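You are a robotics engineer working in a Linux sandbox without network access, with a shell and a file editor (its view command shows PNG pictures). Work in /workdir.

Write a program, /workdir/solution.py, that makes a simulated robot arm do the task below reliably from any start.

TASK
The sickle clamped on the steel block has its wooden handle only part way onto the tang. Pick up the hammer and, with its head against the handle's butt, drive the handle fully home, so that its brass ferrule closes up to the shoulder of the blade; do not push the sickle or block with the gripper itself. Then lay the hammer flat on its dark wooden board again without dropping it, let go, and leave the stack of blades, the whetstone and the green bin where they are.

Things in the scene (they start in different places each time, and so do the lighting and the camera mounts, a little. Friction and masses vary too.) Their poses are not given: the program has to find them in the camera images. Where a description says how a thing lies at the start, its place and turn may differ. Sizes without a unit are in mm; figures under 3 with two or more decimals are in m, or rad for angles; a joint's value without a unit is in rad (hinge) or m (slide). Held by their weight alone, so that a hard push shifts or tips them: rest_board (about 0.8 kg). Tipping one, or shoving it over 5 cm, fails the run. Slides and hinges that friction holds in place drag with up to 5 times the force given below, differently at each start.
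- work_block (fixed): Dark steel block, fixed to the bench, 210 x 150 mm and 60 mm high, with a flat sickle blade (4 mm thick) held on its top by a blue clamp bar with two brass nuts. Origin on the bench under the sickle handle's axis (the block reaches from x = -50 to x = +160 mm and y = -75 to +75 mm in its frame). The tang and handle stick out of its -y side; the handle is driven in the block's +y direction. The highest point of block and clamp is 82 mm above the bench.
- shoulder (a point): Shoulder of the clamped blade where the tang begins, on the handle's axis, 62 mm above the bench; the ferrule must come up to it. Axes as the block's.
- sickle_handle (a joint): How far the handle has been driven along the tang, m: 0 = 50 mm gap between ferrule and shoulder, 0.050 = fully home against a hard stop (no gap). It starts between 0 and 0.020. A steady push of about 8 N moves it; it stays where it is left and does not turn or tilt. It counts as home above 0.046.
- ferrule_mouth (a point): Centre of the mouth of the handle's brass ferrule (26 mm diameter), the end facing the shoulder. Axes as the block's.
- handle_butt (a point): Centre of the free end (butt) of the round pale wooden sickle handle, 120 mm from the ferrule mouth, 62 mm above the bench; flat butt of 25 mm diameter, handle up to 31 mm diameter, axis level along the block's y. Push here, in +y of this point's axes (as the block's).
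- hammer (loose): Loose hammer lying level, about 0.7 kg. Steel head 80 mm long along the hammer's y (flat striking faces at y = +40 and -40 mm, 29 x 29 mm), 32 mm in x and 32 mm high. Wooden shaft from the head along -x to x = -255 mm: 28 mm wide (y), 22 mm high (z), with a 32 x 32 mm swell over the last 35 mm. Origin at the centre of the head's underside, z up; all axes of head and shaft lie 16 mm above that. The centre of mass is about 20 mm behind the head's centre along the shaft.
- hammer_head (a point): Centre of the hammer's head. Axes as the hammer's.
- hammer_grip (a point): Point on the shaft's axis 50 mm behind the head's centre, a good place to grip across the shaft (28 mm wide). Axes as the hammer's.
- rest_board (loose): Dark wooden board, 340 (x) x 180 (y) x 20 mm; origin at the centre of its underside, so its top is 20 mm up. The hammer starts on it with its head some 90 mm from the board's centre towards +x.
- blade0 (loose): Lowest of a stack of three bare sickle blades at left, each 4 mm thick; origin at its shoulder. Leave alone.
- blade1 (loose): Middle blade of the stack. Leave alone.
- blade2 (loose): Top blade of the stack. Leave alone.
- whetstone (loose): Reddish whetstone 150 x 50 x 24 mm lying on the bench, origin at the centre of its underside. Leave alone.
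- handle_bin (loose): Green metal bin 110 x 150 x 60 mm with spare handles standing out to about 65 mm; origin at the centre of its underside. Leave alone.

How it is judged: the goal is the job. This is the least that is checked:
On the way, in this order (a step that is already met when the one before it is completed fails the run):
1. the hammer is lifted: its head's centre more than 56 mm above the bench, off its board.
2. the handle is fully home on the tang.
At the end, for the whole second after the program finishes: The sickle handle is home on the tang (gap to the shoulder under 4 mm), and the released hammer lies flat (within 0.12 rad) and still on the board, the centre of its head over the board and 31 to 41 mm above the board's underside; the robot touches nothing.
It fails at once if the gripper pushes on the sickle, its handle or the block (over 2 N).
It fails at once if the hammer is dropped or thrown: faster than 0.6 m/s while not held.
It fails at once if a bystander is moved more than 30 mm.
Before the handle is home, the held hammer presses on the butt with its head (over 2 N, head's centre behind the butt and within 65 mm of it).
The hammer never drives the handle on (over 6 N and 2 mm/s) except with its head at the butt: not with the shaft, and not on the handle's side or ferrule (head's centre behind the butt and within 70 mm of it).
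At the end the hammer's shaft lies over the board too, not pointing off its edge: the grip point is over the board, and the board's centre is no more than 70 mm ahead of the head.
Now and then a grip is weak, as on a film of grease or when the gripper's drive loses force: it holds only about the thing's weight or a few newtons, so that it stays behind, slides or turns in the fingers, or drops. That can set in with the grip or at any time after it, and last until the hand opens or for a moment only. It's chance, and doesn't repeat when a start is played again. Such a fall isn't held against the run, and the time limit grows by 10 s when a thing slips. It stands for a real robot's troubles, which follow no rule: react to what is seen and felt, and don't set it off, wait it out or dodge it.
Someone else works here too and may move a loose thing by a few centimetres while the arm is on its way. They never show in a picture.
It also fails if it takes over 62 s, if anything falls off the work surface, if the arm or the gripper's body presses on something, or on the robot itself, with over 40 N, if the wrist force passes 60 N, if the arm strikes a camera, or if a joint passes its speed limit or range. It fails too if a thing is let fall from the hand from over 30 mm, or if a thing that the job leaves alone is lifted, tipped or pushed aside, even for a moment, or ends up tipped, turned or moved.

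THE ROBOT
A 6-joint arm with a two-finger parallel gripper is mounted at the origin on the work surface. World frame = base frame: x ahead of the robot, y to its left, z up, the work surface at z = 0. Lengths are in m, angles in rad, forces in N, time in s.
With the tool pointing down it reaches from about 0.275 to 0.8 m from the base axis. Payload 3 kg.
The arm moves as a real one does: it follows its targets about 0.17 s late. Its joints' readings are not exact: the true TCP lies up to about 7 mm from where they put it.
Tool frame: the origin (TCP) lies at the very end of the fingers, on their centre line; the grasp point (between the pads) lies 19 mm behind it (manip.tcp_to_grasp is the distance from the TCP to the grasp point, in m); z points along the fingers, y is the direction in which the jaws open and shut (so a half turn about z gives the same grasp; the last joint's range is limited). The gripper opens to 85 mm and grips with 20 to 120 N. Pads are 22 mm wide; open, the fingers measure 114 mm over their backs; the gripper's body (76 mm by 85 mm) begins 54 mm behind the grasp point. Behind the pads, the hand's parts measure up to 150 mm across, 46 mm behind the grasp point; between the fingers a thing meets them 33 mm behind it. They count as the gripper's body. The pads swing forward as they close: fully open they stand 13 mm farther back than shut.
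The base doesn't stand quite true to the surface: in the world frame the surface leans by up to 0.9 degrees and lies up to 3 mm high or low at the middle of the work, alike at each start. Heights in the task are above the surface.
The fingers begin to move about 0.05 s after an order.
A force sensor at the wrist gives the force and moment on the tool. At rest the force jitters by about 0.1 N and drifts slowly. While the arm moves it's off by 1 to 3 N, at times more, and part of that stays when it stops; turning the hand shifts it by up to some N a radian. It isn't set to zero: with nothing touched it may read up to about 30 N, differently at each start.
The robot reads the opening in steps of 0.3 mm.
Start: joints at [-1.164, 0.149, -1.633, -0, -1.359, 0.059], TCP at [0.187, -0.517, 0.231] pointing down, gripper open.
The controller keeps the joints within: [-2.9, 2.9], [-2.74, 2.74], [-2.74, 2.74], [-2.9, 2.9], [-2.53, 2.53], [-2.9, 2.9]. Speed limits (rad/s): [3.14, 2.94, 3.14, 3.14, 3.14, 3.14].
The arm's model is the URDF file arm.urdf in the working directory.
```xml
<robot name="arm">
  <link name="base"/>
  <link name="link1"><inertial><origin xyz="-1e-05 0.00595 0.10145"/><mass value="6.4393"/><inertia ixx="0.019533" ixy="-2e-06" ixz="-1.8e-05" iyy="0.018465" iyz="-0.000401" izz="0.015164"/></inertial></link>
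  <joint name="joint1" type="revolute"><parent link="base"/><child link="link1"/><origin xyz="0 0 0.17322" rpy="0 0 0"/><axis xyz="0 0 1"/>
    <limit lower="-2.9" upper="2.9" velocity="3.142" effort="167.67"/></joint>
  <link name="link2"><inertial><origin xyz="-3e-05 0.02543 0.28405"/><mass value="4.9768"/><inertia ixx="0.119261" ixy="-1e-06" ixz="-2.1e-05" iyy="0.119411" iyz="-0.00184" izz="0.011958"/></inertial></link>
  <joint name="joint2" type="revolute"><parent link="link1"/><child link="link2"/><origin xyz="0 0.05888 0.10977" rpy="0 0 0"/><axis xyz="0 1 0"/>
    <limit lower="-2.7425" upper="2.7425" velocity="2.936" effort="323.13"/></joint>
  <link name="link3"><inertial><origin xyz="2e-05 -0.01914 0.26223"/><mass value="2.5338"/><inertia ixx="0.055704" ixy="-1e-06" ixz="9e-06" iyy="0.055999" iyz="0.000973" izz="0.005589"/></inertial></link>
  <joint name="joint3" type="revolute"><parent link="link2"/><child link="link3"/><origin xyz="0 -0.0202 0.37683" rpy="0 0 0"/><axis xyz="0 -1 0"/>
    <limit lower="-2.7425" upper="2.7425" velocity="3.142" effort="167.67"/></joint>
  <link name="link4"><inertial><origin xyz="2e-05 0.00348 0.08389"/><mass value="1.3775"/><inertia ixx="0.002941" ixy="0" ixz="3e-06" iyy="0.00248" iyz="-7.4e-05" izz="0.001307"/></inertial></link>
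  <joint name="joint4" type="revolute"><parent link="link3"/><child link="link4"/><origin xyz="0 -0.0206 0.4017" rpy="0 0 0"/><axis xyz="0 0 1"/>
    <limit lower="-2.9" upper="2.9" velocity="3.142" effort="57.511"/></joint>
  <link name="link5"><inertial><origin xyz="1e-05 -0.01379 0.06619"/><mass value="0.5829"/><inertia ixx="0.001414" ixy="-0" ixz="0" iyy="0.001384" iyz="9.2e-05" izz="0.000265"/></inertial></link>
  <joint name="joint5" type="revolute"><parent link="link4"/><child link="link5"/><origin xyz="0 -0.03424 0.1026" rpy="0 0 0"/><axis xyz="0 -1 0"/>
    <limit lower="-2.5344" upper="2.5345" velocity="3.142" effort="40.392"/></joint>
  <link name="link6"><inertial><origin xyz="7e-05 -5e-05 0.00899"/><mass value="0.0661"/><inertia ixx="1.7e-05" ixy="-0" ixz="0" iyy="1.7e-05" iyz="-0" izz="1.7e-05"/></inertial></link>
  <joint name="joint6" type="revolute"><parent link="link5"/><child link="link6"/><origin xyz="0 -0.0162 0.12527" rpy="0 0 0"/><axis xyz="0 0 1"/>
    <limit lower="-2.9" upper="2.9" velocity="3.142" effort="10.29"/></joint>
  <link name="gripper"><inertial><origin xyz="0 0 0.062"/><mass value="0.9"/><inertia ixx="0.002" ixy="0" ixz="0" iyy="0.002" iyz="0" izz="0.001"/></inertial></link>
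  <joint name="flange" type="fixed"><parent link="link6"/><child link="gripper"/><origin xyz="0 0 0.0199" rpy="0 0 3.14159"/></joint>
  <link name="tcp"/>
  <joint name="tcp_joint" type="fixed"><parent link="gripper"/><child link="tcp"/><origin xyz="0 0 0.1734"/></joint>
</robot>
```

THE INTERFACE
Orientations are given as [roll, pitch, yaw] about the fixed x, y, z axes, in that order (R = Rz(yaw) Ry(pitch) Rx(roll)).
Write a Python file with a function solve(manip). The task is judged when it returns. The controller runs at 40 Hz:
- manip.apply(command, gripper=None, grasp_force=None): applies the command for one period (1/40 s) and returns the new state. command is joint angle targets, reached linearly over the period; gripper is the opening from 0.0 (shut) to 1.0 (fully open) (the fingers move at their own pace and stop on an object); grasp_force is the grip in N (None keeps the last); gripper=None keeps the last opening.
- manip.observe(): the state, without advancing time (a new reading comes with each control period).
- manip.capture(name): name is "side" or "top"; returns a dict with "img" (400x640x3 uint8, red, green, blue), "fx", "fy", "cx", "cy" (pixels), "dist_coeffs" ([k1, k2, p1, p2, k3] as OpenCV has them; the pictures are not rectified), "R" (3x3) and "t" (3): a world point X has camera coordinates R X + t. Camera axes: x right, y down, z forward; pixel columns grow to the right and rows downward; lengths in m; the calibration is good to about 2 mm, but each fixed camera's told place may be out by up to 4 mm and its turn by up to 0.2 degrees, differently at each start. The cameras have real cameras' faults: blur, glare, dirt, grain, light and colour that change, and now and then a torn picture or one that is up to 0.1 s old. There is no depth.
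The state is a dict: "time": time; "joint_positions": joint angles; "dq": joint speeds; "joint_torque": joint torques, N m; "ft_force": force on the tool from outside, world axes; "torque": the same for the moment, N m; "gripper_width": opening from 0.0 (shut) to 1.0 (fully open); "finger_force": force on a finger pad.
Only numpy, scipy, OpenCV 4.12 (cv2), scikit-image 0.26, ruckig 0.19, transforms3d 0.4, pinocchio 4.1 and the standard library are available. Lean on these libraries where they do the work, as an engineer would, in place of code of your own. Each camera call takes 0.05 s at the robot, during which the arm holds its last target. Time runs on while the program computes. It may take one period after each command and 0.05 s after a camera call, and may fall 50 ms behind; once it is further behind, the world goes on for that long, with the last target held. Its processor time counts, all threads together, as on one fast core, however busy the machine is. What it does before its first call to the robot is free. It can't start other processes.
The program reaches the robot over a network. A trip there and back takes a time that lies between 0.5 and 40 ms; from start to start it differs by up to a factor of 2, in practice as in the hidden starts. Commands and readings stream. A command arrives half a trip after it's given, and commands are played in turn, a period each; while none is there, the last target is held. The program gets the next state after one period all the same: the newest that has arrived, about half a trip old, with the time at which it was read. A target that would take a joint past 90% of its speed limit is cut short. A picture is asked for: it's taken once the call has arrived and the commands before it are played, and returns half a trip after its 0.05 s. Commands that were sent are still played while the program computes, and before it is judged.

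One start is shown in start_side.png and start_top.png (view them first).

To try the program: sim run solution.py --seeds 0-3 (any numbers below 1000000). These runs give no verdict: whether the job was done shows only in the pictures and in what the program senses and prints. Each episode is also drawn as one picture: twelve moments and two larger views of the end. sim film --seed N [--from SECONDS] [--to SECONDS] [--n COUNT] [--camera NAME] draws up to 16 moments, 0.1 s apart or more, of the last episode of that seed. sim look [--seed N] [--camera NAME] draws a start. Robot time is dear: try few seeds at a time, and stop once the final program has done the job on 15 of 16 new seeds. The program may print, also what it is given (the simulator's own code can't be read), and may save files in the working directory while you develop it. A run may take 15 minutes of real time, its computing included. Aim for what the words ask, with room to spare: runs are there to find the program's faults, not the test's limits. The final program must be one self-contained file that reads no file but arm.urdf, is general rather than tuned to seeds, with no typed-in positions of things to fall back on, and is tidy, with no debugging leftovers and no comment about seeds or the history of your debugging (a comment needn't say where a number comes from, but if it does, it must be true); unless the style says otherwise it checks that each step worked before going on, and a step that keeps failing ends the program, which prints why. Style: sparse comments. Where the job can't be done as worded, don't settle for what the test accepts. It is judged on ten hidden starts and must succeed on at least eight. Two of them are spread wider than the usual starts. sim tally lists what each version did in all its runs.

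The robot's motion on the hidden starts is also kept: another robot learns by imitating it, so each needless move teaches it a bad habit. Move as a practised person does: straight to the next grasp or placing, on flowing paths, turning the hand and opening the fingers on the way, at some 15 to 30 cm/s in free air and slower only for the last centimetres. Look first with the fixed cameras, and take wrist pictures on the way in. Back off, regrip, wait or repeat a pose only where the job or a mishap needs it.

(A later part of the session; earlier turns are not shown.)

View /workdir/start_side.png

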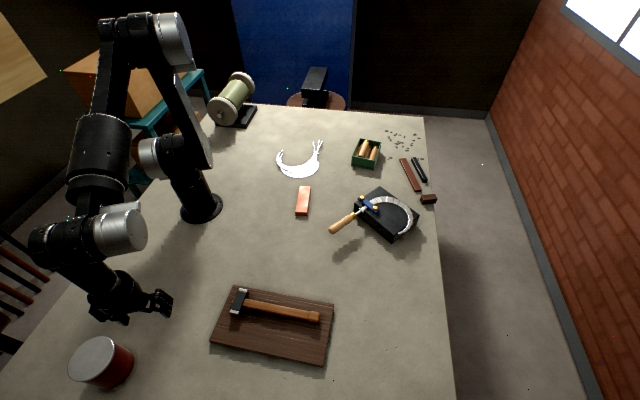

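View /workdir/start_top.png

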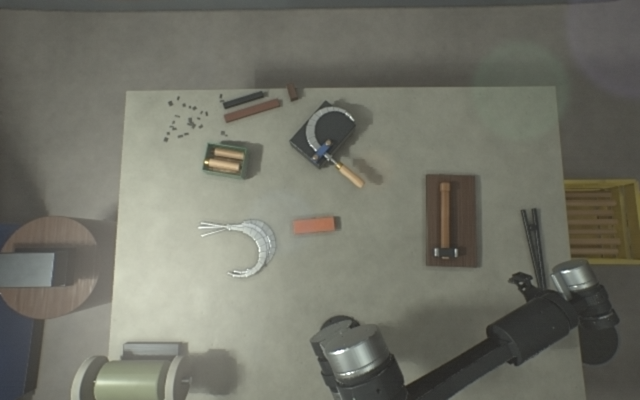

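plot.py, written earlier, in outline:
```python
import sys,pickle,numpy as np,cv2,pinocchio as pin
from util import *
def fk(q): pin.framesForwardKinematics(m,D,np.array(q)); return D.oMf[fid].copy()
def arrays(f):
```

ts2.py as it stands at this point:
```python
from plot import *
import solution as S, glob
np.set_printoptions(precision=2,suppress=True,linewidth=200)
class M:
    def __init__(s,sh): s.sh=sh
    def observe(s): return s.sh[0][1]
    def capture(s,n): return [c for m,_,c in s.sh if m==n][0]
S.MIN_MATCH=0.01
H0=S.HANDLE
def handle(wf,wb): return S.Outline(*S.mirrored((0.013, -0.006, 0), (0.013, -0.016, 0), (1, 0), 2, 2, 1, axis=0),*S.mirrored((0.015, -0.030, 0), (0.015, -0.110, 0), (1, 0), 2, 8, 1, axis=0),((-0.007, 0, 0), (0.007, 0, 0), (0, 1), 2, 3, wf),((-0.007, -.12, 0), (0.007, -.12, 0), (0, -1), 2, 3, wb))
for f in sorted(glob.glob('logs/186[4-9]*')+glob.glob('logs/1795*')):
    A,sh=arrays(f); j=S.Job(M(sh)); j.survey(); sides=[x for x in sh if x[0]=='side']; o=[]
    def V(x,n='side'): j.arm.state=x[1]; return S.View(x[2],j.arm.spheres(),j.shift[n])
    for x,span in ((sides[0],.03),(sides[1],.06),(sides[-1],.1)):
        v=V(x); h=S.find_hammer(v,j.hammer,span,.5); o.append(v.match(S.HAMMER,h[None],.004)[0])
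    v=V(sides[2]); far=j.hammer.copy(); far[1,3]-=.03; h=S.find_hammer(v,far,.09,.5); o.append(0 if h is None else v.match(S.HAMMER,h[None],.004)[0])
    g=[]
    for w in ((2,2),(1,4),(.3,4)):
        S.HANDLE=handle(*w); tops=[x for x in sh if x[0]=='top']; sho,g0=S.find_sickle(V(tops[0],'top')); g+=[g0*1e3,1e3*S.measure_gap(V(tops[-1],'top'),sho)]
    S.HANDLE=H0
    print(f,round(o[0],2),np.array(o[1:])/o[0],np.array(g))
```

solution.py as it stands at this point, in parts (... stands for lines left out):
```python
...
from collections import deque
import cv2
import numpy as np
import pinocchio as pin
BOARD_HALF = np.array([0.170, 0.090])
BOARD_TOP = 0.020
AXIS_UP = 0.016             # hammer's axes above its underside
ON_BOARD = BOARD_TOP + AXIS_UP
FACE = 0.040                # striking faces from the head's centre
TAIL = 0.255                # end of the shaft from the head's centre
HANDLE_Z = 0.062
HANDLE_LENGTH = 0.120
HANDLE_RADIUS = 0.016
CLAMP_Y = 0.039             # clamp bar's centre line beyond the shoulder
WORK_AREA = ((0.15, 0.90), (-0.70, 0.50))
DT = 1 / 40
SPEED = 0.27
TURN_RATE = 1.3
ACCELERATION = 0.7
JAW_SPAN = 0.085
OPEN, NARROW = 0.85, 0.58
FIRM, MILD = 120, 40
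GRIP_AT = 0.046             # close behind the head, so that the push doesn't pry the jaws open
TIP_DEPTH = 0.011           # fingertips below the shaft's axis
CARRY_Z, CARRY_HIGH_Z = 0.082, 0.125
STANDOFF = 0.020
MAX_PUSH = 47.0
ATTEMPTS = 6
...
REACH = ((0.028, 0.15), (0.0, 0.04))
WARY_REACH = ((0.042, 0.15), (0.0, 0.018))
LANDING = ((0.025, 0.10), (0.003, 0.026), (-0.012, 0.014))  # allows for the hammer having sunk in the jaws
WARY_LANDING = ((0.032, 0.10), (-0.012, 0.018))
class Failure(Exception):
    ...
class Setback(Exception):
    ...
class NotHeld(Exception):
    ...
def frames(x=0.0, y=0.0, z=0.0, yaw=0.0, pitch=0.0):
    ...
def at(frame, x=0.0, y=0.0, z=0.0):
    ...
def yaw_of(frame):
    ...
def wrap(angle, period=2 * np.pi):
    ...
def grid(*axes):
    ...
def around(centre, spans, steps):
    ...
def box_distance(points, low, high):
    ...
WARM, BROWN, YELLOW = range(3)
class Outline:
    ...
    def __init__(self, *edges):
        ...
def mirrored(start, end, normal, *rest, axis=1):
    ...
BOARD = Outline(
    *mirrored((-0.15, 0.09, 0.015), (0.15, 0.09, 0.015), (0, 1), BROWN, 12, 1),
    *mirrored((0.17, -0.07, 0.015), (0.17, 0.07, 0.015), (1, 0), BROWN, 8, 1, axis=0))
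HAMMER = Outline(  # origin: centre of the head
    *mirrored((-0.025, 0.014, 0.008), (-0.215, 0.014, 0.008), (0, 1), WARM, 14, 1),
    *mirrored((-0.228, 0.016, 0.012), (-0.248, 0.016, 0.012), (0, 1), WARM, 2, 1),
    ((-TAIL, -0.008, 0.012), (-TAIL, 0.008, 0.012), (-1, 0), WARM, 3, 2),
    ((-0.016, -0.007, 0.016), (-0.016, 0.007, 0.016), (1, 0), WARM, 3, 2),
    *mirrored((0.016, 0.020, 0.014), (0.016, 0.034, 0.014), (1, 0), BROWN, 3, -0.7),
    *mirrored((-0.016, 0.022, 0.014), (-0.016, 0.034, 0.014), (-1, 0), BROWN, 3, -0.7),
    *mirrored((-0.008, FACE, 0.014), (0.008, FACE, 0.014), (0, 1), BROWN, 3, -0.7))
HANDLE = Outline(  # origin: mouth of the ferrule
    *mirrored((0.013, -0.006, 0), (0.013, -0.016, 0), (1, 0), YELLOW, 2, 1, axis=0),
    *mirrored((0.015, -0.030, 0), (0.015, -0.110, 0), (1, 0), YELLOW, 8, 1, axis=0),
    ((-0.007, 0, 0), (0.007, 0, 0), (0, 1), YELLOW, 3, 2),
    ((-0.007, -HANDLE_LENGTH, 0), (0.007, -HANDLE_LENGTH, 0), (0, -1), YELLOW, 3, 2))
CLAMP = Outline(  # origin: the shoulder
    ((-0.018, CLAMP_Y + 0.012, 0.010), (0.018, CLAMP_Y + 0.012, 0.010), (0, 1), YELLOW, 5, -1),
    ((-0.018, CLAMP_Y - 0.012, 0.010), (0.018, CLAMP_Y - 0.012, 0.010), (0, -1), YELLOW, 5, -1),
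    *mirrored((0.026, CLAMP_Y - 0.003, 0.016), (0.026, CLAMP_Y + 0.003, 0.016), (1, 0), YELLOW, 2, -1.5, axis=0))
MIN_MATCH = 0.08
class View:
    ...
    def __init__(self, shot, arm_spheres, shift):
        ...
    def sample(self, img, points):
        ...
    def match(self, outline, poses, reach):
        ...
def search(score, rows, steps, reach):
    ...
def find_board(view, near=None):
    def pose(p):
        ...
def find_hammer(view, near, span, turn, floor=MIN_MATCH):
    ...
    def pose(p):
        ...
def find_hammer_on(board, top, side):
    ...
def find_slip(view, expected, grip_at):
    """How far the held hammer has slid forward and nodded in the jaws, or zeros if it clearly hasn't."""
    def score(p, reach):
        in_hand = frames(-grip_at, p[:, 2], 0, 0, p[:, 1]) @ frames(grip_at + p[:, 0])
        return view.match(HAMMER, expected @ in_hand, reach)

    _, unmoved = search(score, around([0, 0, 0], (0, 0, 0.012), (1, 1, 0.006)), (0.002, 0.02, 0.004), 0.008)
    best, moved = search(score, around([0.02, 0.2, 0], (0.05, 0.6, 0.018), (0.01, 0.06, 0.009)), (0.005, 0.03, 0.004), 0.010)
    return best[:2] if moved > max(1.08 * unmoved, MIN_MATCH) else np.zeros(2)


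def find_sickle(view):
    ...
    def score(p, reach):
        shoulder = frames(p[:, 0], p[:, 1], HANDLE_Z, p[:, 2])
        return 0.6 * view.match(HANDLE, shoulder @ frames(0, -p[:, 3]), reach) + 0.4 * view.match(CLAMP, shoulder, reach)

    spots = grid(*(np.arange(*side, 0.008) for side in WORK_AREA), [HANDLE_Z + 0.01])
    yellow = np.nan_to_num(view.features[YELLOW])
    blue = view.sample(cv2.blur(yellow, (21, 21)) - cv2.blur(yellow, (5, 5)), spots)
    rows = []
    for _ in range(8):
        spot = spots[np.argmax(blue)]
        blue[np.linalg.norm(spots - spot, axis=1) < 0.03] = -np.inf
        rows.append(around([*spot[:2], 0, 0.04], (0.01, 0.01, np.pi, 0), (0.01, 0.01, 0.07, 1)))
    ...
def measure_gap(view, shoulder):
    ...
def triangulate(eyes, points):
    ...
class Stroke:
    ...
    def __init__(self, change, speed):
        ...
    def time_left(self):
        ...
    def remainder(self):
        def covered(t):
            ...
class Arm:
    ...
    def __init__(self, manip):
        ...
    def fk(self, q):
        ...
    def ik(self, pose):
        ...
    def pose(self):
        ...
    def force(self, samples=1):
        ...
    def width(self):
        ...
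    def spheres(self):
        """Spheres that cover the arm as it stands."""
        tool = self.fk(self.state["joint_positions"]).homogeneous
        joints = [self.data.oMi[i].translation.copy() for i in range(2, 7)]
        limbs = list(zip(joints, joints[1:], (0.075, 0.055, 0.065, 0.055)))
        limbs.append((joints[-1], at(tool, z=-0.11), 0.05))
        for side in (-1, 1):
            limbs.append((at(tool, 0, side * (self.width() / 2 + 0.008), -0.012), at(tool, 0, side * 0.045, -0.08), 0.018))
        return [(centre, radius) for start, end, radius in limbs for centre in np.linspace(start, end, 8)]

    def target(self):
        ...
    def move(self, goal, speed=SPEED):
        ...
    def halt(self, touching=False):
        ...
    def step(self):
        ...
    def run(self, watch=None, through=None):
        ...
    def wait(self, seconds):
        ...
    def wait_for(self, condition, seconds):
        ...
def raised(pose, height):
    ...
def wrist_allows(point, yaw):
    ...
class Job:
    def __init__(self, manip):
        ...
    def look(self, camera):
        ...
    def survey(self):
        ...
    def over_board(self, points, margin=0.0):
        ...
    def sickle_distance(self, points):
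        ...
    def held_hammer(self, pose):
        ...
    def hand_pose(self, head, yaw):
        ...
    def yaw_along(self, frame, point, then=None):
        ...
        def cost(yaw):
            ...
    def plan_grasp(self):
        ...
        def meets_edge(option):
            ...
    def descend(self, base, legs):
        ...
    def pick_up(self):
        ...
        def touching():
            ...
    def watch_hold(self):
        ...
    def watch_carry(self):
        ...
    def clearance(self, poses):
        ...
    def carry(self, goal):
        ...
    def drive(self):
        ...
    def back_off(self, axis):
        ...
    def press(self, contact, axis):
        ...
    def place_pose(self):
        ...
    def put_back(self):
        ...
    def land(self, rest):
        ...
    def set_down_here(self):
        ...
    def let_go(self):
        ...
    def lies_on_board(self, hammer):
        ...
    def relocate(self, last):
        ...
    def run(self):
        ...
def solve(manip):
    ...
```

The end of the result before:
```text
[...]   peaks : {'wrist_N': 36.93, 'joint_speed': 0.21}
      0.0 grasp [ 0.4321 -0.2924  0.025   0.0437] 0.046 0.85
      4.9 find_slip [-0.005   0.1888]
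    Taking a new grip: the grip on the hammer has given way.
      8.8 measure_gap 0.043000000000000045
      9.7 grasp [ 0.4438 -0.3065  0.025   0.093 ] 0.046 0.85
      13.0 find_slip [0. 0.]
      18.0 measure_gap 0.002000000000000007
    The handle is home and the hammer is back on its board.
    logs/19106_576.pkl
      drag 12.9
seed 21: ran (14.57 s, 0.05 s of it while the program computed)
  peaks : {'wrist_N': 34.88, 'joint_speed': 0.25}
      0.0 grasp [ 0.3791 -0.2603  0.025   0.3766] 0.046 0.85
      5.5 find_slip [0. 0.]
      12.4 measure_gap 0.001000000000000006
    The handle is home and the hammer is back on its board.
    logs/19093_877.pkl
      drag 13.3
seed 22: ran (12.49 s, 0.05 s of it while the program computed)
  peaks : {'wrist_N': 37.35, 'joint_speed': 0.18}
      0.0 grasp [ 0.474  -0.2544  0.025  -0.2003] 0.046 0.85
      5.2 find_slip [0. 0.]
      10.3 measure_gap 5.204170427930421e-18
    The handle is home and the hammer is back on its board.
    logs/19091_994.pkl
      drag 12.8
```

```bash
cd /workdir; sed -n '1,52p;345,700p' solution.py; awk 'length>120' solution.py | wc -l; cat > sweep.py <<'E'
import numpy as np, solution as S
class M:
    def __init__(s): s.q=np.array([-1.164,0.149,-1.633,0,-1.359,0.059]); s.log=[]
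    def observe(s): return dict(joint_positions=s.q,ft_force=np.zeros(3),gripper_width=.3,finger_force=120)
    def apply(s,q,*a): s.log.append(q); s.q=q; return s.observe()
rng=np.random.default_rng(0); U=rng.uniform; res=[]
for k in range(300):
    m=M(); j=S.Job(m); a=j.arm
    j.shoulder=S.frames(U(.45,.72),U(-.04,.22),.062,U(-1,.7)); j.gap=U(.03,.05)
    j.board=S.frames(U(.42,.6),U(-.47,-.22),0,U(-.6,.6)+np.pi*rng.integers(2)); j.hammer=j.board@S.frames(U(.06,.12),U(-.03,.03),.036,U(-.6,.6))
    if j.sickle_distance(S.BOARD.points@j.board[:3,:3].T+S.at(j.board))<.04: continue
    try:
        g=j.plan_grasp(); a.move(S.raised(g,.07)); j.descend(g,S.REACH); a.run()
        axis=np.append(j.shoulder[:3,1],0); head=S.at(j.shoulder,y=-j.gap-.16); c=j.hand_pose(head,j.yaw_along(j.shoulder,head)); P=[]
        j.carry(c-.045*axis); a.move(c-.02*axis,.12); a.run(lambda:P.append(a.pose()))
        cl=min([j.clearance([p]) for p in P if p[2]+j.depth<.1])
        a.move(c+j.gap*axis,.05); a.run(); j.gap=0; j.back_off(axis); r=j.place_pose(); j.carry(r); j.descend(r,S.LANDING); Q=[]; a.run(lambda:Q.append(a.pose()))
        cl2=min(j.clearance([p]) for p in Q[12:] if p[2]+j.depth<.1)
        base=min(np.hypot(*S.at(j.held_hammer(p),x)[:2]) for p in P+Q for x in(-.255,-.15))
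        L=np.array(m.log); res.append((cl,cl2,base,np.abs(L[:,5]).max(),np.abs(np.diff(L,axis=0)).max()*40,min(np.hypot(*p[:2]) for p in P+Q),max(p[2] for p in P+Q)>.09))
    except S.Failure as e: print(k,e)
res=np.array(res); np.set_printoptions(precision=3,suppress=True); print(len(res),res.min(0),res.max(0),res[:,-1].mean(),(res[:,2]<.11).mean(),sep='\n')
E
python sweep.py
```

```text
"""Pick up the hammer, press the sickle's handle home with its head, and lay it back on its board."""
from collections import deque

import cv2
import numpy as np
import pinocchio as pin

BOARD_HALF = np.array([0.170, 0.090])
BOARD_TOP = 0.020
AXIS_UP = 0.016             # hammer's axes above its underside
ON_BOARD = BOARD_TOP + AXIS_UP
FACE = 0.040                # striking faces from the head's centre
TAIL = 0.255                # end of the shaft from the head's centre
HANDLE_Z = 0.062
HANDLE_LENGTH = 0.120
HANDLE_RADIUS = 0.016
CLAMP_Y = 0.039             # clamp bar's centre line beyond the shoulder
WORK_AREA = ((0.15, 0.90), (-0.70, 0.50))

DT = 1 / 40
SPEED = 0.27
TURN_RATE = 1.3
ACCELERATION = 0.7
JAW_SPAN = 0.085
OPEN, NARROW = 0.85, 0.58
FIRM, MILD = 120, 40
GRIP_AT = 0.046             # close behind the head, so that the push doesn't pry the jaws open
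TIP_DEPTH = 0.011           # fingertips below the shaft's axis
CARRY_Z, CARRY_HIGH_Z = 0.082, 0.125
STANDOFF = 0.020
MAX_PUSH = 47.0
ATTEMPTS = 6

# Descents as (height above the goal, speed). The wary ones are slow enough to be stopped by touch.
REACH = ((0.028, 0.15), (0.0, 0.04))
WARY_REACH = ((0.042, 0.15), (0.0, 0.018))
LANDING = ((0.025, 0.10), (0.003, 0.026), (-0.012, 0.014))  # allows for the hammer having sunk in the jaws
WARY_LANDING = ((0.032, 0.10), (-0.012, 0.018))


class Failure(Exception):
    """The job can't go on."""


class Setback(Exception):
    """A step went wrong, but the hammer is still in the hand."""


class NotHeld(Exception):
    """The hand isn't carrying the hammer."""


        return self.goal - sum(stroke.remainder() for stroke in self.strokes)

    def move(self, goal, speed=SPEED):
        """Queue a stroke that sets in while the one before it slows down."""
        stroke = Stroke(goal - self.goal, speed)
        if self.strokes:
            last = self.strokes[-1]
            stroke.time = min(0.0, min(last.ramp, stroke.ramp) - last.time_left())
        self.strokes.append(stroke)
        self.goal = np.array(goal)
        return stroke

    def halt(self, touching=False):
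        self.goal = self.pose() if touching else self.target()
        self.strokes = []

    def step(self):
        for stroke in self.strokes:
            stroke.time += DT
        self.strokes = [stroke for stroke in self.strokes if stroke.time_left() > 0]
        self.q = self.ik(self.target())
        self.state = self.manip.apply(self.q, self.opening, self.grip)
        self.forces.append(self.state["ft_force"])

    def run(self, watch=None, through=None):
        """Play the queued strokes, or just up to the end of the stroke `through`."""
        while self.strokes and (through is None or through in self.strokes):
            self.step()
            if watch:
                watch()

    def wait(self, seconds):
        for _ in range(round(seconds / DT)):
            self.step()

    def wait_for(self, condition, seconds):
        for _ in range(round(seconds / DT)):
            if condition():
                return True
            self.step()
        return condition()


def raised(pose, height):
    return pose + [0, 0, height, 0]


def wrist_allows(point, yaw):
    return abs(np.arctan2(point[1], point[0]) - yaw) < 2.5


# The job

class Job:
    def __init__(self, manip):
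        self.manip = manip
        self.arm = Arm(manip)
        self.shift = {"top": np.zeros(2), "side": np.zeros(2)}
        self.side_floor = MIN_MATCH  # least match that counts as the hammer in the side camera
        self.board = self.hammer = self.shoulder = self.gap = None
        self.home = False
        self.wary = False           # heights are uncertain, as after a slip
        self.drags = []             # push forces felt while the handle slid
        self.nearest_grip = GRIP_AT
        self.grip_at = GRIP_AT      # where the shaft is held, behind the head's centre
        self.flip = 0.0             # the hand's yaw less the hammer's
        self.depth = TIP_DEPTH      # the TCP below the shaft's axis
        self.empty_fz = self.picked_z = self.shaft_width = 0.0
        self.slack = self.unloaded = 0  # periods in a row without finger force, without weight

    def look(self, camera):
        shot = self.manip.capture(camera)
        self.arm.state = self.manip.observe()
        return View(shot, self.arm.spheres(), self.shift[camera])

    def survey(self):
        """Find everything in two pictures that agree, and shift the cameras so that they match on the hammer."""
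        for _ in range(4):
            top, side = self.look("top"), self.look("side")
            shoulder, self.gap = find_sickle(top)
            board = find_board(top)
            pair = None if shoulder is None or board is None else find_hammer_on(board, top, side)
            if pair is None:
                continue
            hammer, other = pair
            offset = (at(other, -GRIP_AT) - at(hammer, -GRIP_AT))[:2]
            if np.linalg.norm(offset) > 0.028 or abs(wrap(yaw_of(other) - yaw_of(hammer))) > 0.1:
                continue
            again, _ = find_sickle(self.look("top"))
            if again is None or np.linalg.norm(at(again, y=-0.1) - at(shoulder, y=-0.1)) > 0.006:
                continue
            self.shift = {"top": -offset / 2, "side": offset / 2}
            self.board, self.hammer, self.shoulder = (frames(*offset / 2) @ f for f in (board, hammer, shoulder))
            self.side_floor = 0.55 * side.match(HAMMER, other[None], 0.004)[0]
            return
        raise Failure("the cameras don't show the sickle, the board and the hammer")

    def over_board(self, points, margin=0.0):
        local = (points[..., :2] - self.board[:2, 3]) @ self.board[:2, :2]
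        return np.all(np.abs(local) < BOARD_HALF - margin, axis=-1)

    def sickle_distance(self, points):
        """Level distance of world points from the handle and the block."""
        local = (points[..., :2] - self.shoulder[:2, 3]) @ self.shoulder[:2, :2]
        handle = box_distance(local, (-HANDLE_RADIUS, -self.gap - HANDLE_LENGTH), (HANDLE_RADIUS, 0))
        return min(handle.min(), box_distance(local, (-0.05, 0), (0.16, 0.17)).min())

    def held_hammer(self, pose):
        return frames(*pose[:2], pose[2] + self.depth, pose[3] - self.flip) @ frames(self.grip_at)

    def hand_pose(self, head, yaw):
        """The hand's pose, at the given yaw, that puts the centre of the hammer's head at `head`."""
        return np.append(at(frames(*head, yaw - self.flip), -self.grip_at, 0, -self.depth), yaw)

    def yaw_along(self, frame, point, then=None):
        """The nearest hand yaw along the frame's x axis that the wrist allows, also for a turn on to `then`."""
        now = self.arm.goal[3]
        nearest = now + wrap(yaw_of(frame) - now, np.pi)

        def cost(yaw):
            allowed = wrist_allows(point, yaw)
            if then is not None:
                allowed &= wrist_allows(at(then), yaw + wrap(yaw_of(then) - yaw, np.pi))
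            return not allowed, abs(yaw - now)

        return min((nearest, nearest - np.pi, nearest + np.pi), key=cost)

    def plan_grasp(self):
        """The grasp nearest to the head that keeps the hand off the sickle and the fingers off the board's edge."""
        hand = grid(np.linspace(-0.04, 0.04, 5), np.linspace(-0.075, 0.075, 9), [0.0], [1.0])
        hand = hand[(np.abs(hand[:, 0]) < 0.03) | (np.abs(hand[:, 1]) < 0.05)]

        def meets_edge(option):
            grip_at, opening = option
            grip, spread = self.hammer @ frames(-grip_at), opening * JAW_SPAN / 2 + 0.015
            tips = grid([-0.011, 0.011], [-spread, spread], [0.0], [1.0]) @ grip.T
            return grip[2, 3] - TIP_DEPTH < BOARD_TOP and self.over_board(tips, -0.004).any()

        options = [(grip_at, opening) for grip_at in np.arange(self.nearest_grip, 0.13, 0.01)
                   if self.sickle_distance(hand @ (self.hammer @ frames(-grip_at)).T) > 0.012
                   for opening in (OPEN, NARROW)]
        if not options:
            raise Failure("the hammer lies too close to the sickle to be gripped")
        self.grip_at, self.arm.opening = next((option for option in options if not meets_edge(option)), options[1])
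        point = at(self.hammer, -self.grip_at)
        yaw = self.yaw_along(self.hammer, point, self.shoulder)
        self.flip = yaw - yaw_of(self.hammer)
        return raised(np.append(point, yaw), -TIP_DEPTH)

    def descend(self, base, legs):
        """Queue a descent onto `base`: slower near the robot, where the arm is stiffer."""
        for height, speed in legs:
            if base[2] + height < self.arm.goal[2] - 0.002:
                self.arm.move(raised(base, height), speed * np.hypot(*base[:2]) / 0.55)

    def pick_up(self):
        arm = self.arm
        arm.grip = MILD
        for _ in range(3):
            grasp = self.plan_grasp()
            approach = arm.move(raised(grasp, 0.07))
            self.descend(grasp, WARY_REACH if self.wary else REACH)
            arm.run(through=approach)
            seen = find_hammer(self.look("side"), self.hammer, 0.07, 0.4, self.side_floor)
            if seen is None:
                arm.halt()
                arm.move(raised(grasp, 0.05))
                self.descend(grasp, WARY_REACH)
                break
            if max(np.linalg.norm(at(seen, x) - at(self.hammer, x)) for x in (0, -0.12)) < 0.007:
                break
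            print("The hammer has been moved.")
            self.hammer = seen
            arm.halt()
        else:
            raise NotHeld("the hammer isn't where it was seen")
        self.empty_fz = arm.force(8)[2]

        def touching():
            return arm.force()[2] > self.empty_fz + 6

        if arm.wait_for(lambda: touching() or arm.pose()[2] < grasp[2] + 0.003, 4.0) and touching():
            arm.halt(touching=True)
            arm.move(raised(arm.goal, 0.005))
            arm.run()
            if arm.goal[2] > grasp[2] + 0.014:
                self.nearest_grip = self.grip_at + 0.012
                raise NotHeld("the fingers came down on something")
        arm.opening = 0.0
        gripped = arm.wait_for(lambda: arm.state["finger_force"] > 0.6 * MILD, 0.8)
        if not gripped or not 0.019 < arm.width() < 0.033:
            raise NotHeld("the fingers have no firm hold of the shaft")
        self.picked_z, self.shaft_width = arm.goal[2], arm.width()
        self.slack = self.unloaded = 0
        self.depth = at(self.hammer, -self.grip_at)[2] - self.picked_z
        self.nearest_grip = GRIP_AT

    def watch_hold(self):
        arm = self.arm
        if arm.width() < 0.016:
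            raise NotHeld("the hammer has slipped out of the fingers")

    def watch_carry(self):
        arm = self.arm
        self.watch_hold()
        # Tighten only at lift-off: squeezing swings the pads forward and would press the hammer down.
        if arm.force()[2] < self.empty_fz - 3 or arm.pose()[2] > self.picked_z + 0.004:
            arm.grip = FIRM
        pose = arm.pose()
        hanging = pose[2] > self.picked_z + 0.02 and self.clearance([pose]) > 0.015
        self.slack = self.slack + 1 if arm.state["finger_force"] < MILD / 4 else 0
        self.unloaded = self.unloaded + 1 if hanging and arm.force(4)[2] > self.empty_fz - 3 else 0
        if self.slack > 4:
            raise NotHeld("the fingers have lost their force")
        if self.unloaded > 4:
            raise NotHeld("the hammer's weight isn't on the hand")

    def clearance(self, poses):
        """How near the held hammer comes to the sickle, seen from above, over these hand poses."""
        points = np.column_stack([HAMMER.points, np.ones(len(HAMMER.points))])
        return self.sickle_distance(np.array([points @ self.held_hammer(pose).T for pose in poses]))

    def carry(self, goal):
        """Queue a level carry to above `goal`: low, unless the sickle is in the way."""
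        arm = self.arm
        if self.clearance([arm.goal]) < 0.015:  # draw it out from under the handle before lifting
            back = -np.append(self.shoulder[:3, 1], 0)
            steps = [raised(arm.goal + way * back, 0.008) for way in np.arange(0.02, 0.2, 0.01)]
            arm.move(next((pose for pose in steps if self.clearance([pose]) > 0.03), steps[-1]), 0.06)
        clear = self.clearance(np.linspace(arm.goal, goal, 20)) > 0.02
        height = (CARRY_Z if clear else CARRY_HIGH_Z) - self.depth
        if height > arm.goal[2] + 0.005:
            arm.move(raised(arm.goal, height - arm.goal[2]))
        return arm.move(raised(goal, height - goal[2]))

    def drive(self):
        arm = self.arm
        axis = np.append(self.shoulder[:3, 1], 0)
        head = at(self.shoulder, y=-self.gap - HANDLE_LENGTH - FACE)
        contact = self.hand_pose(head, self.yaw_along(self.shoulder, head))
        self.carry(contact - (STANDOFF + 0.025) * axis)
        arm.move(contact - STANDOFF * axis, 0.12)
        arm.run(self.watch_carry)
        slide, nod = find_slip(self.look("side"), self.held_hammer(arm.pose()), self.grip_at)
        try:
            if abs(slide) > 0.012 or abs(nod) > 0.13 or arm.state["finger_force"] < 0.6 * FIRM:
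                raise Setback("the grip on the hammer has given way")
            self.press(contact, axis)
        except (Setback, NotHeld):
            self.back_off(axis)
            arm.run()
            raise
        self.back_off(axis)

    def back_off(self, axis):
        back = self.arm.pose() - 0.04 * axis
        self.arm.move(raised(back, CARRY_Z - self.depth - back[2]))

    def press(self, contact, axis):
        """Push along the handle until the force rises clearly above its drag, yielding to side forces."""
        arm = self.arm
        along, width = axis[:3], arm.width()
        zero, touched, drags = None, None, self.drags
        for tick in range(round(10 / DT)):
            if tick == 8:
                zero = arm.force(6)
            load = np.zeros(3) if zero is None else arm.force(2) - zero
            push, advance = -load @ along, (arm.pose() - contact) @ axis
            if touched is None and push > 5:
                touched = advance
            driven = 0.0 if touched is None else advance - touched
            if 0.005 < driven < self.gap - 0.008:
                drags.append(push)
            limit = min(np.median(drags) + 14, MAX_PUSH) if drags and driven > self.gap - 0.008 else MAX_PUSH
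            if push > limit or np.linalg.norm(load) > MAX_PUSH + 2:
                if driven < self.gap - 0.010:
                    raise Setback("the handle stopped short of home")
                self.home, self.gap = True, 0.0
                return
            self.watch_hold()
            if arm.width() > width + 0.004 or driven > self.gap + 0.015:
                raise Setback("the hammer gives way in the fingers")
            if touched is None and advance > 0.025:
                raise Setback("the hammer's head didn't meet the butt")
            speed = 0.035 if driven < self.gap - 0.008 else 0.02
            speed = min(speed, max(0.006, 0.0015 * (MAX_PUSH - push)))
            side = load + push * along
            give = 0.0007 * side * max(0.0, 1 - 4 / max(np.linalg.norm(side), 1e-6))
            arm.goal[:3] += (speed * along + give) * DT
            arm.step()
        raise Setback("the handle didn't come to its stop")

    def place_pose(self):
        yaw = self.yaw_along(self.board, at(self.board))
        return self.hand_pose(at(frames(*at(self.board), yaw - self.flip), 0.1, 0, ON_BOARD), yaw)

    def put_back(self):
        arm = self.arm
        rest, legs = self.place_pose(), WARY_LANDING if self.wary else LANDING
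        way = self.carry(rest)
        self.descend(rest, legs)
        arm.run(self.watch_carry, through=way)
        board = find_board(self.look("side"), self.board)
        if board is not None and np.linalg.norm(at(board) - at(self.board)) > 0.015:
            print("The board has been moved.")
            self.board = board
            rest = self.place_pose()
            arm.halt()
            self.carry(rest)
            self.descend(rest, legs)
        self.land(rest)

    def land(self, rest):
        """Play the descent until the hammer lies. If it touches early, an eased grip lets it turn level."""
        arm = self.arm
        eased = False
        while arm.strokes:
            arm.step()
            self.watch_hold()
            support, early = arm.force()[2] - self.empty_fz, arm.pose()[2] > rest[2] + 0.005
            if support > 0 and early and not eased:
                eased, arm.opening = True, (self.shaft_width + 0.0003) / JAW_SPAN
                arm.halt(touching=True)
                arm.wait(0.25)
                self.descend(rest, WARY_LANDING[-1:])
            elif support > (15 if early else 0):
                arm.halt(touching=True)

    def set_down_here(self):
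        """If the shaft is still between the fingers, lower it to what lies below before letting go."""
        arm = self.arm
        if arm.opening > 0 or arm.width() < 0.016:
            return
        level = AXIS_UP + BOARD_TOP * self.over_board(arm.goal[:3])
        height = arm.goal[2] + self.depth - level
        if height > 0.005:
            rest = raised(arm.goal, -height)
            self.descend(rest, WARY_LANDING)
            try:
                self.land(rest)
            except NotHeld:
                arm.halt()

    def let_go(self):
        """Open, check the handle meanwhile, and lift the hand clear."""
        arm = self.arm
        arm.opening = OPEN
        arm.step()
        gap = measure_gap(self.look("top"), self.shoulder)
        if gap is not None:
            self.home = self.home and gap < 0.007
            self.gap = max(gap, 0.0)
        if not arm.wait_for(lambda: arm.width() > 0.045, 1.0):
            raise Failure("the gripper doesn't open")
        arm.move(raised(arm.goal, max(0.0, 0.11 - arm.goal[2])))
        arm.run()
3
9 the pose [ 0.855 -0.195  0.071  0.518] is out of reach
68 the pose [ 0.875 -0.052  0.071  0.529] is out of reach
148 the pose [ 0.852 -0.202  0.071  0.624] is out of reach
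276
[0.02  0.029 0.109 0.143 0.422 0.264 0.   ]
[0.02  0.031 0.734 2.4   1.856 0.692 1.   ]
0.010869565217391304
0.0036231884057971015
```

```bash
cd /workdir; cat > ts3.py <<'E'
from plot import *
import solution as S, glob
np.set_printoptions(precision=3,suppress=True,linewidth=200)
class M:
    def __init__(s,sh): s.sh=sh
    def observe(s): return s.sh[0][1]
    def capture(s,n): return [c for m,_,c in s.sh if m==n][0]
out=[]; sr=S.search
def spy(*a): r=sr(*a); out.append(r); return r
for f in sorted(glob.glob('logs/186[4-9]*')+glob.glob('logs/1894*')+glob.glob('logs/1909*')):
    A,sh=arrays(f); j=S.Job(M(sh)); j.survey(); j.plan_grasp()
    n,s,c=[x for x in sh if x[0]=='side'][2]; j.arm.state=s
    S.search=spy; S.find_slip(S.View(c,j.arm.spheres(),j.shift['side']),j.held_hammer(j.arm.pose()),j.grip_at); S.search=sr
    print(f,out[-1][0],round(out[-1][1]/out[-2][1],2))
E
python ts3.py; sed -n '700,$p' solution.py; awk 'length>120{print FILENAME":"NR}' solution.py
```

```text
logs/18646_111.pkl [-0.004 -0.029  0.   ] 1.01
logs/18646_938.pkl [ 0.001 -0.002  0.003] 1.0
logs/18647_672.pkl [ 0.001 -0.017 -0.001] 1.0
logs/18647_776.pkl [ 0.004 -0.014  0.005] 1.0
logs/18667_289.pkl [-0.004 -0.036  0.004] 1.0
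logs/18667_357.pkl [-0.004 -0.07   0.005] 1.0
logs/18669_0.pkl [ 0.001 -0.021  0.002] 1.0
logs/18669_182.pkl [-0.001 -0.051  0.004] 1.0
logs/18690_120.pkl [-0.004 -0.029  0.004] 1.01
logs/18691_283.pkl [ 0.002  0.005 -0.007] 1.0
logs/18692_756.pkl [ 0.001 -0.04   0.001] 1.01
logs/18693_397.pkl [-0.003 -0.062  0.004] 1.0
logs/18941_236.pkl [-0.003 -0.002  0.001] 1.0
logs/18943_556.pkl [-0.005 -0.032  0.005] 1.0
logs/19091_994.pkl [-0.001 -0.014 -0.002] 1.0
logs/19093_877.pkl [0.006 0.02  0.001] 1.0
        arm.run()

    def lies_on_board(self, hammer):
        head, middle = at(hammer), at(hammer, -0.12)
        level = abs(head[2] - ON_BOARD) < 0.008 and abs(middle[2] - ON_BOARD) < 0.008
        return level and self.over_board(head, 0.03) and self.over_board(middle, 0.015)

    def relocate(self, last):
        """Find the hammer again: on the board from where the hand is, elsewhere with the arm out of the way."""
        arm = self.arm
        side = self.look("side")
        board = find_board(side, self.board)
        self.board = self.board if board is None else board
        seen = find_hammer(side, frames(*at(last)[:2], ON_BOARD, yaw_of(last)), 0.1, 0.5, self.side_floor)
        if seen is not None and self.lies_on_board(seen):
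            return seen
        bearing = np.arctan2(arm.goal[1], arm.goal[0]) + 0.65
        arm.move(np.array([0.45 * np.cos(bearing), 0.45 * np.sin(bearing), 0.2, arm.goal[3] + 0.65]))
        arm.run()
        for span in (0.13, 0.25, 0.25):
            top, side = self.look("top"), self.look("side")
            seen = find_hammer(top, frames(*at(last)[:2], AXIS_UP + 0.01, yaw_of(last)), span, 1.2)
            other = None if seen is None else find_hammer(side, seen, 0.036, 0.26, 0.75 * self.side_floor)
            if other is not None:
                head, tail = (triangulate((top.eye, side.eye), (at(seen, x), at(other, x))) for x in (0, -TAIL))
                head[2], tail[2] = max(head[2], AXIS_UP), max(tail[2], AXIS_UP)
                dx, dy, dz = head - tail
                return frames(*head, np.arctan2(dy, dx), np.arctan2(-dz, np.hypot(dx, dy)))
        raise Failure("the hammer can't be found")

    def run(self):
        arm = self.arm
        self.survey()
        for _ in range(ATTEMPTS):
            try:
                self.pick_up()
                if not self.home and self.grip_at < 0.06:
                    try:
                        self.drive()
                    except Setback as reason:
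                        print(f"Taking a new grip: {reason}.")
                        self.wary = True
                self.put_back()
                last = self.held_hammer(arm.pose())
            except NotHeld as reason:
                print(f"Picking up again: {reason}.")
                last = self.held_hammer(arm.pose())
                arm.halt()
                self.set_down_here()
            self.let_go()
            self.hammer = self.relocate(last)
            on_board = self.lies_on_board(self.hammer)
            self.wary = not on_board or self.nearest_grip > GRIP_AT
            if on_board and self.home:
                print("The handle is home and the hammer is back on its board.")
                return
        raise Failure(f"the job isn't done after {ATTEMPTS} attempts")


def solve(manip):
    try:
        Job(manip).run()
    except Failure as reason:
        print(f"Stopped: {reason}.")
solution.py:233
solution.py:241
solution.py:341
```

```bash
cd /workdir; python - <<'E'
s=open('solution.py').read()
def rep(a,b):
    global s
    assert s.count(a)==1,a
    s=s.replace(a,b)
rep("        self.board = self.hammer = self.shoulder = self.gap = None\n","        self.board = self.hammer = self.shoulder = self.gap = None\n        self.axis = None            # direction of the push, as a change of pose\n")
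rep("            self.side_floor = 0.55","            self.axis = np.append(self.shoulder[:3, 1], 0)\n            self.side_floor = 0.55")
rep("""            back = -np.append(self.shoulder[:3, 1], 0)
            steps = [raised(arm.goal + way * back, 0.008)""","""            steps = [raised(arm.goal - way * self.axis, 0.008)""")
rep("""        arm = self.arm
        axis = np.append(self.shoulder[:3, 1], 0)
""","""        arm, axis = self.arm, self.axis
""")
rep("self.press(contact, axis)","self.press(contact)")
s=s.replace("self.back_off(axis)","self.back_off()")
rep("def back_off(self, axis):\n        back = self.arm.pose() - 0.04 * axis","def back_off(self):\n        back = self.arm.pose() - 0.04 * self.axis")
rep("def press(self, contact, axis):","def press(self, contact):")
rep("along, width = axis[:3], arm.width()","along, width = self.axis[:3], arm.width()")
rep("(arm.pose() - contact) @ axis","(arm.pose() - contact) @ self.axis")
rep("        level = AXIS_UP + BOARD_TOP *","        if self.clearance([arm.goal]) < 0.015 and arm.goal[2] + self.depth > ON_BOARD + 0.01:\n            arm.move(arm.goal - 0.03 * self.axis)\n        level = AXIS_UP + BOARD_TOP *")
rep("grasp[2] + 0.003, 4.0)","grasp[2] + 0.003, 6.0)")
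rep("""    best, moved = search(score, around([0.02, 0.2, 0], (0.05, 0.6, 0.018), (0.01, 0.06, 0.009)), (0.005, 0.03, 0.004), 0.010)""","""    rows = around([0.02, 0.2, 0], (0.05, 0.6, 0.018), (0.01, 0.06, 0.009))
    best, moved = search(score, rows, (0.005, 0.03, 0.004), 0.010)""")
rep("""        return 0.6 * view.match(HANDLE, shoulder @ frames(0, -p[:, 3]), reach) + 0.4 * view.match(CLAMP, shoulder, reach)""","""        ferrule = shoulder @ frames(0, -p[:, 3])
        return 0.6 * view.match(HANDLE, ferrule, reach) + 0.4 * view.match(CLAMP, shoulder, reach)""")
rep("""            limbs.append((at(tool, 0, side * (self.width() / 2 + 0.008), -0.012), at(tool, 0, side * 0.045, -0.08), 0.018))""","""            fingertip = at(tool, 0, side * (self.width() / 2 + 0.008), -0.012)
            limbs.append((fingertip, at(tool, 0, side * 0.045, -0.08), 0.018))""")
rep("""        self.nearest_grip = GRIP_AT
        self.grip_at""","""        self.nearest_grip = GRIP_AT  # grows when the fingers land on something
        self.grip_at""")
rep("(0.01, 0.01, 0.07, 1)))","(0.01, 0.01, 0.07, 1)))")
open('solution.py','w').write(s)
E
awk 'length>120' solution.py; python -m py_compile solution.py && sim run solution.py --seeds 100-107 | grep -v -e printed | sed 's/(forces.*limit)//'
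```

```text
seed 100: ran (12.52 s, 0.07 s of it while the program computed)
  peaks : {'wrist_N': 38.38, 'joint_speed': 0.19}
    The handle is home and the hammer is back on its board.
seed 101: ran (12.32 s, 0.05 s of it while the program computed)
  peaks : {'wrist_N': 35.39, 'joint_speed': 0.31}
    The handle is home and the hammer is back on its board.
seed 102: ran (31.06 s)
  peaks : {'wrist_N': 39.52, 'joint_speed': 0.43}
    Taking a new grip: the grip on the hammer has given way.
    Picking up again: the fingers have lost their force.
    Taking a new grip: the grip on the hammer has given way.
    The handle is home and the hammer is back on its board.
seed 103: ran (12.58 s, 0.07 s of it while the program computed)
  peaks : {'wrist_N': 34.7, 'joint_speed': 0.17}
    The handle is home and the hammer is back on its board.
seed 104: ran (12.14 s)
  peaks : {'wrist_N': 35.7, 'joint_speed': 0.2}
    The handle is home and the hammer is back on its board.
seed 105: ran (12.52 s)
  peaks : {'wrist_N': 36.96, 'joint_speed': 0.16}
    The handle is home and the hammer is back on its board.
seed 106: ran (12.38 s, 0.06 s of it while the program computed)
  peaks : {'wrist_N': 35.82, 'joint_speed': 0.24}
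    The handle is home and the hammer is back on its board.
seed 107: ran (13.12 s)
  peaks : {'wrist_N': 34.34, 'joint_speed': 0.19}
    The handle is home and the hammer is back on its board.
seed 100 drawn, picture: /workdir/pics/film_73_100.png
seed 101 drawn, picture: /workdir/pics/film_73_101.png
seed 102 drawn, picture: /workdir/pics/film_73_102.png
seed 103 drawn, picture: /workdir/pics/film_73_103.png
seed 104 drawn, picture: /workdir/pics/film_73_104.png
seed 105 drawn, picture: /workdir/pics/film_73_105.png
seed 106 drawn, picture: /workdir/pics/film_73_106.png
seed 107 drawn, picture: /workdir/pics/film_73_107.png
8 run
```

View /workdir/pics/film_73_102.png

```bash
cd /workdir; sim film --seed 102 --from 4 --to 20 --n 16 --camera side
```

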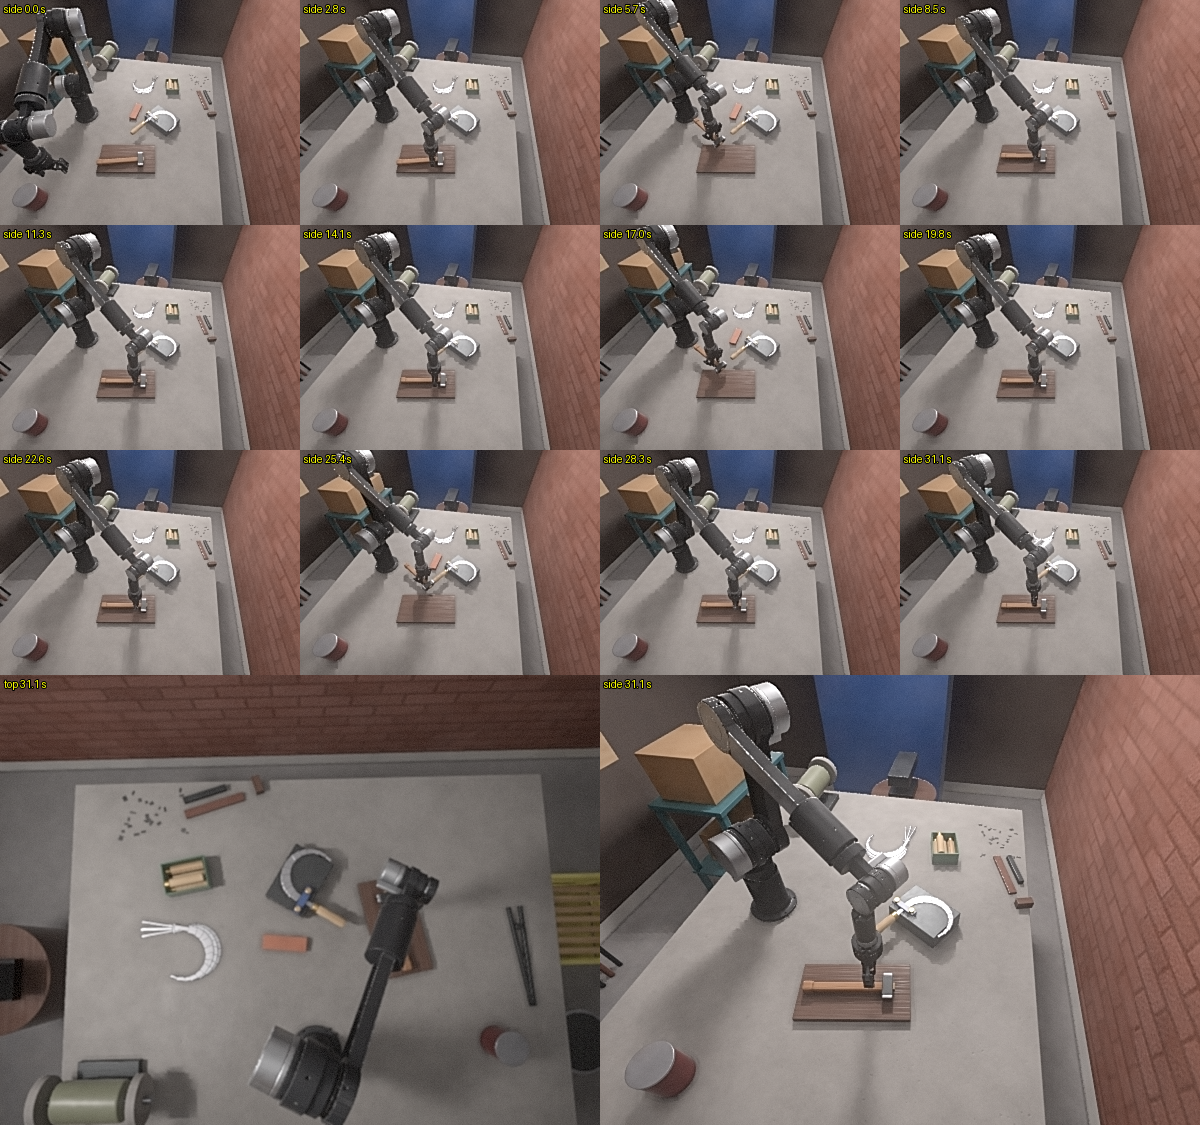

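```text
picture: /workdir/pics/part_0_102.png
```

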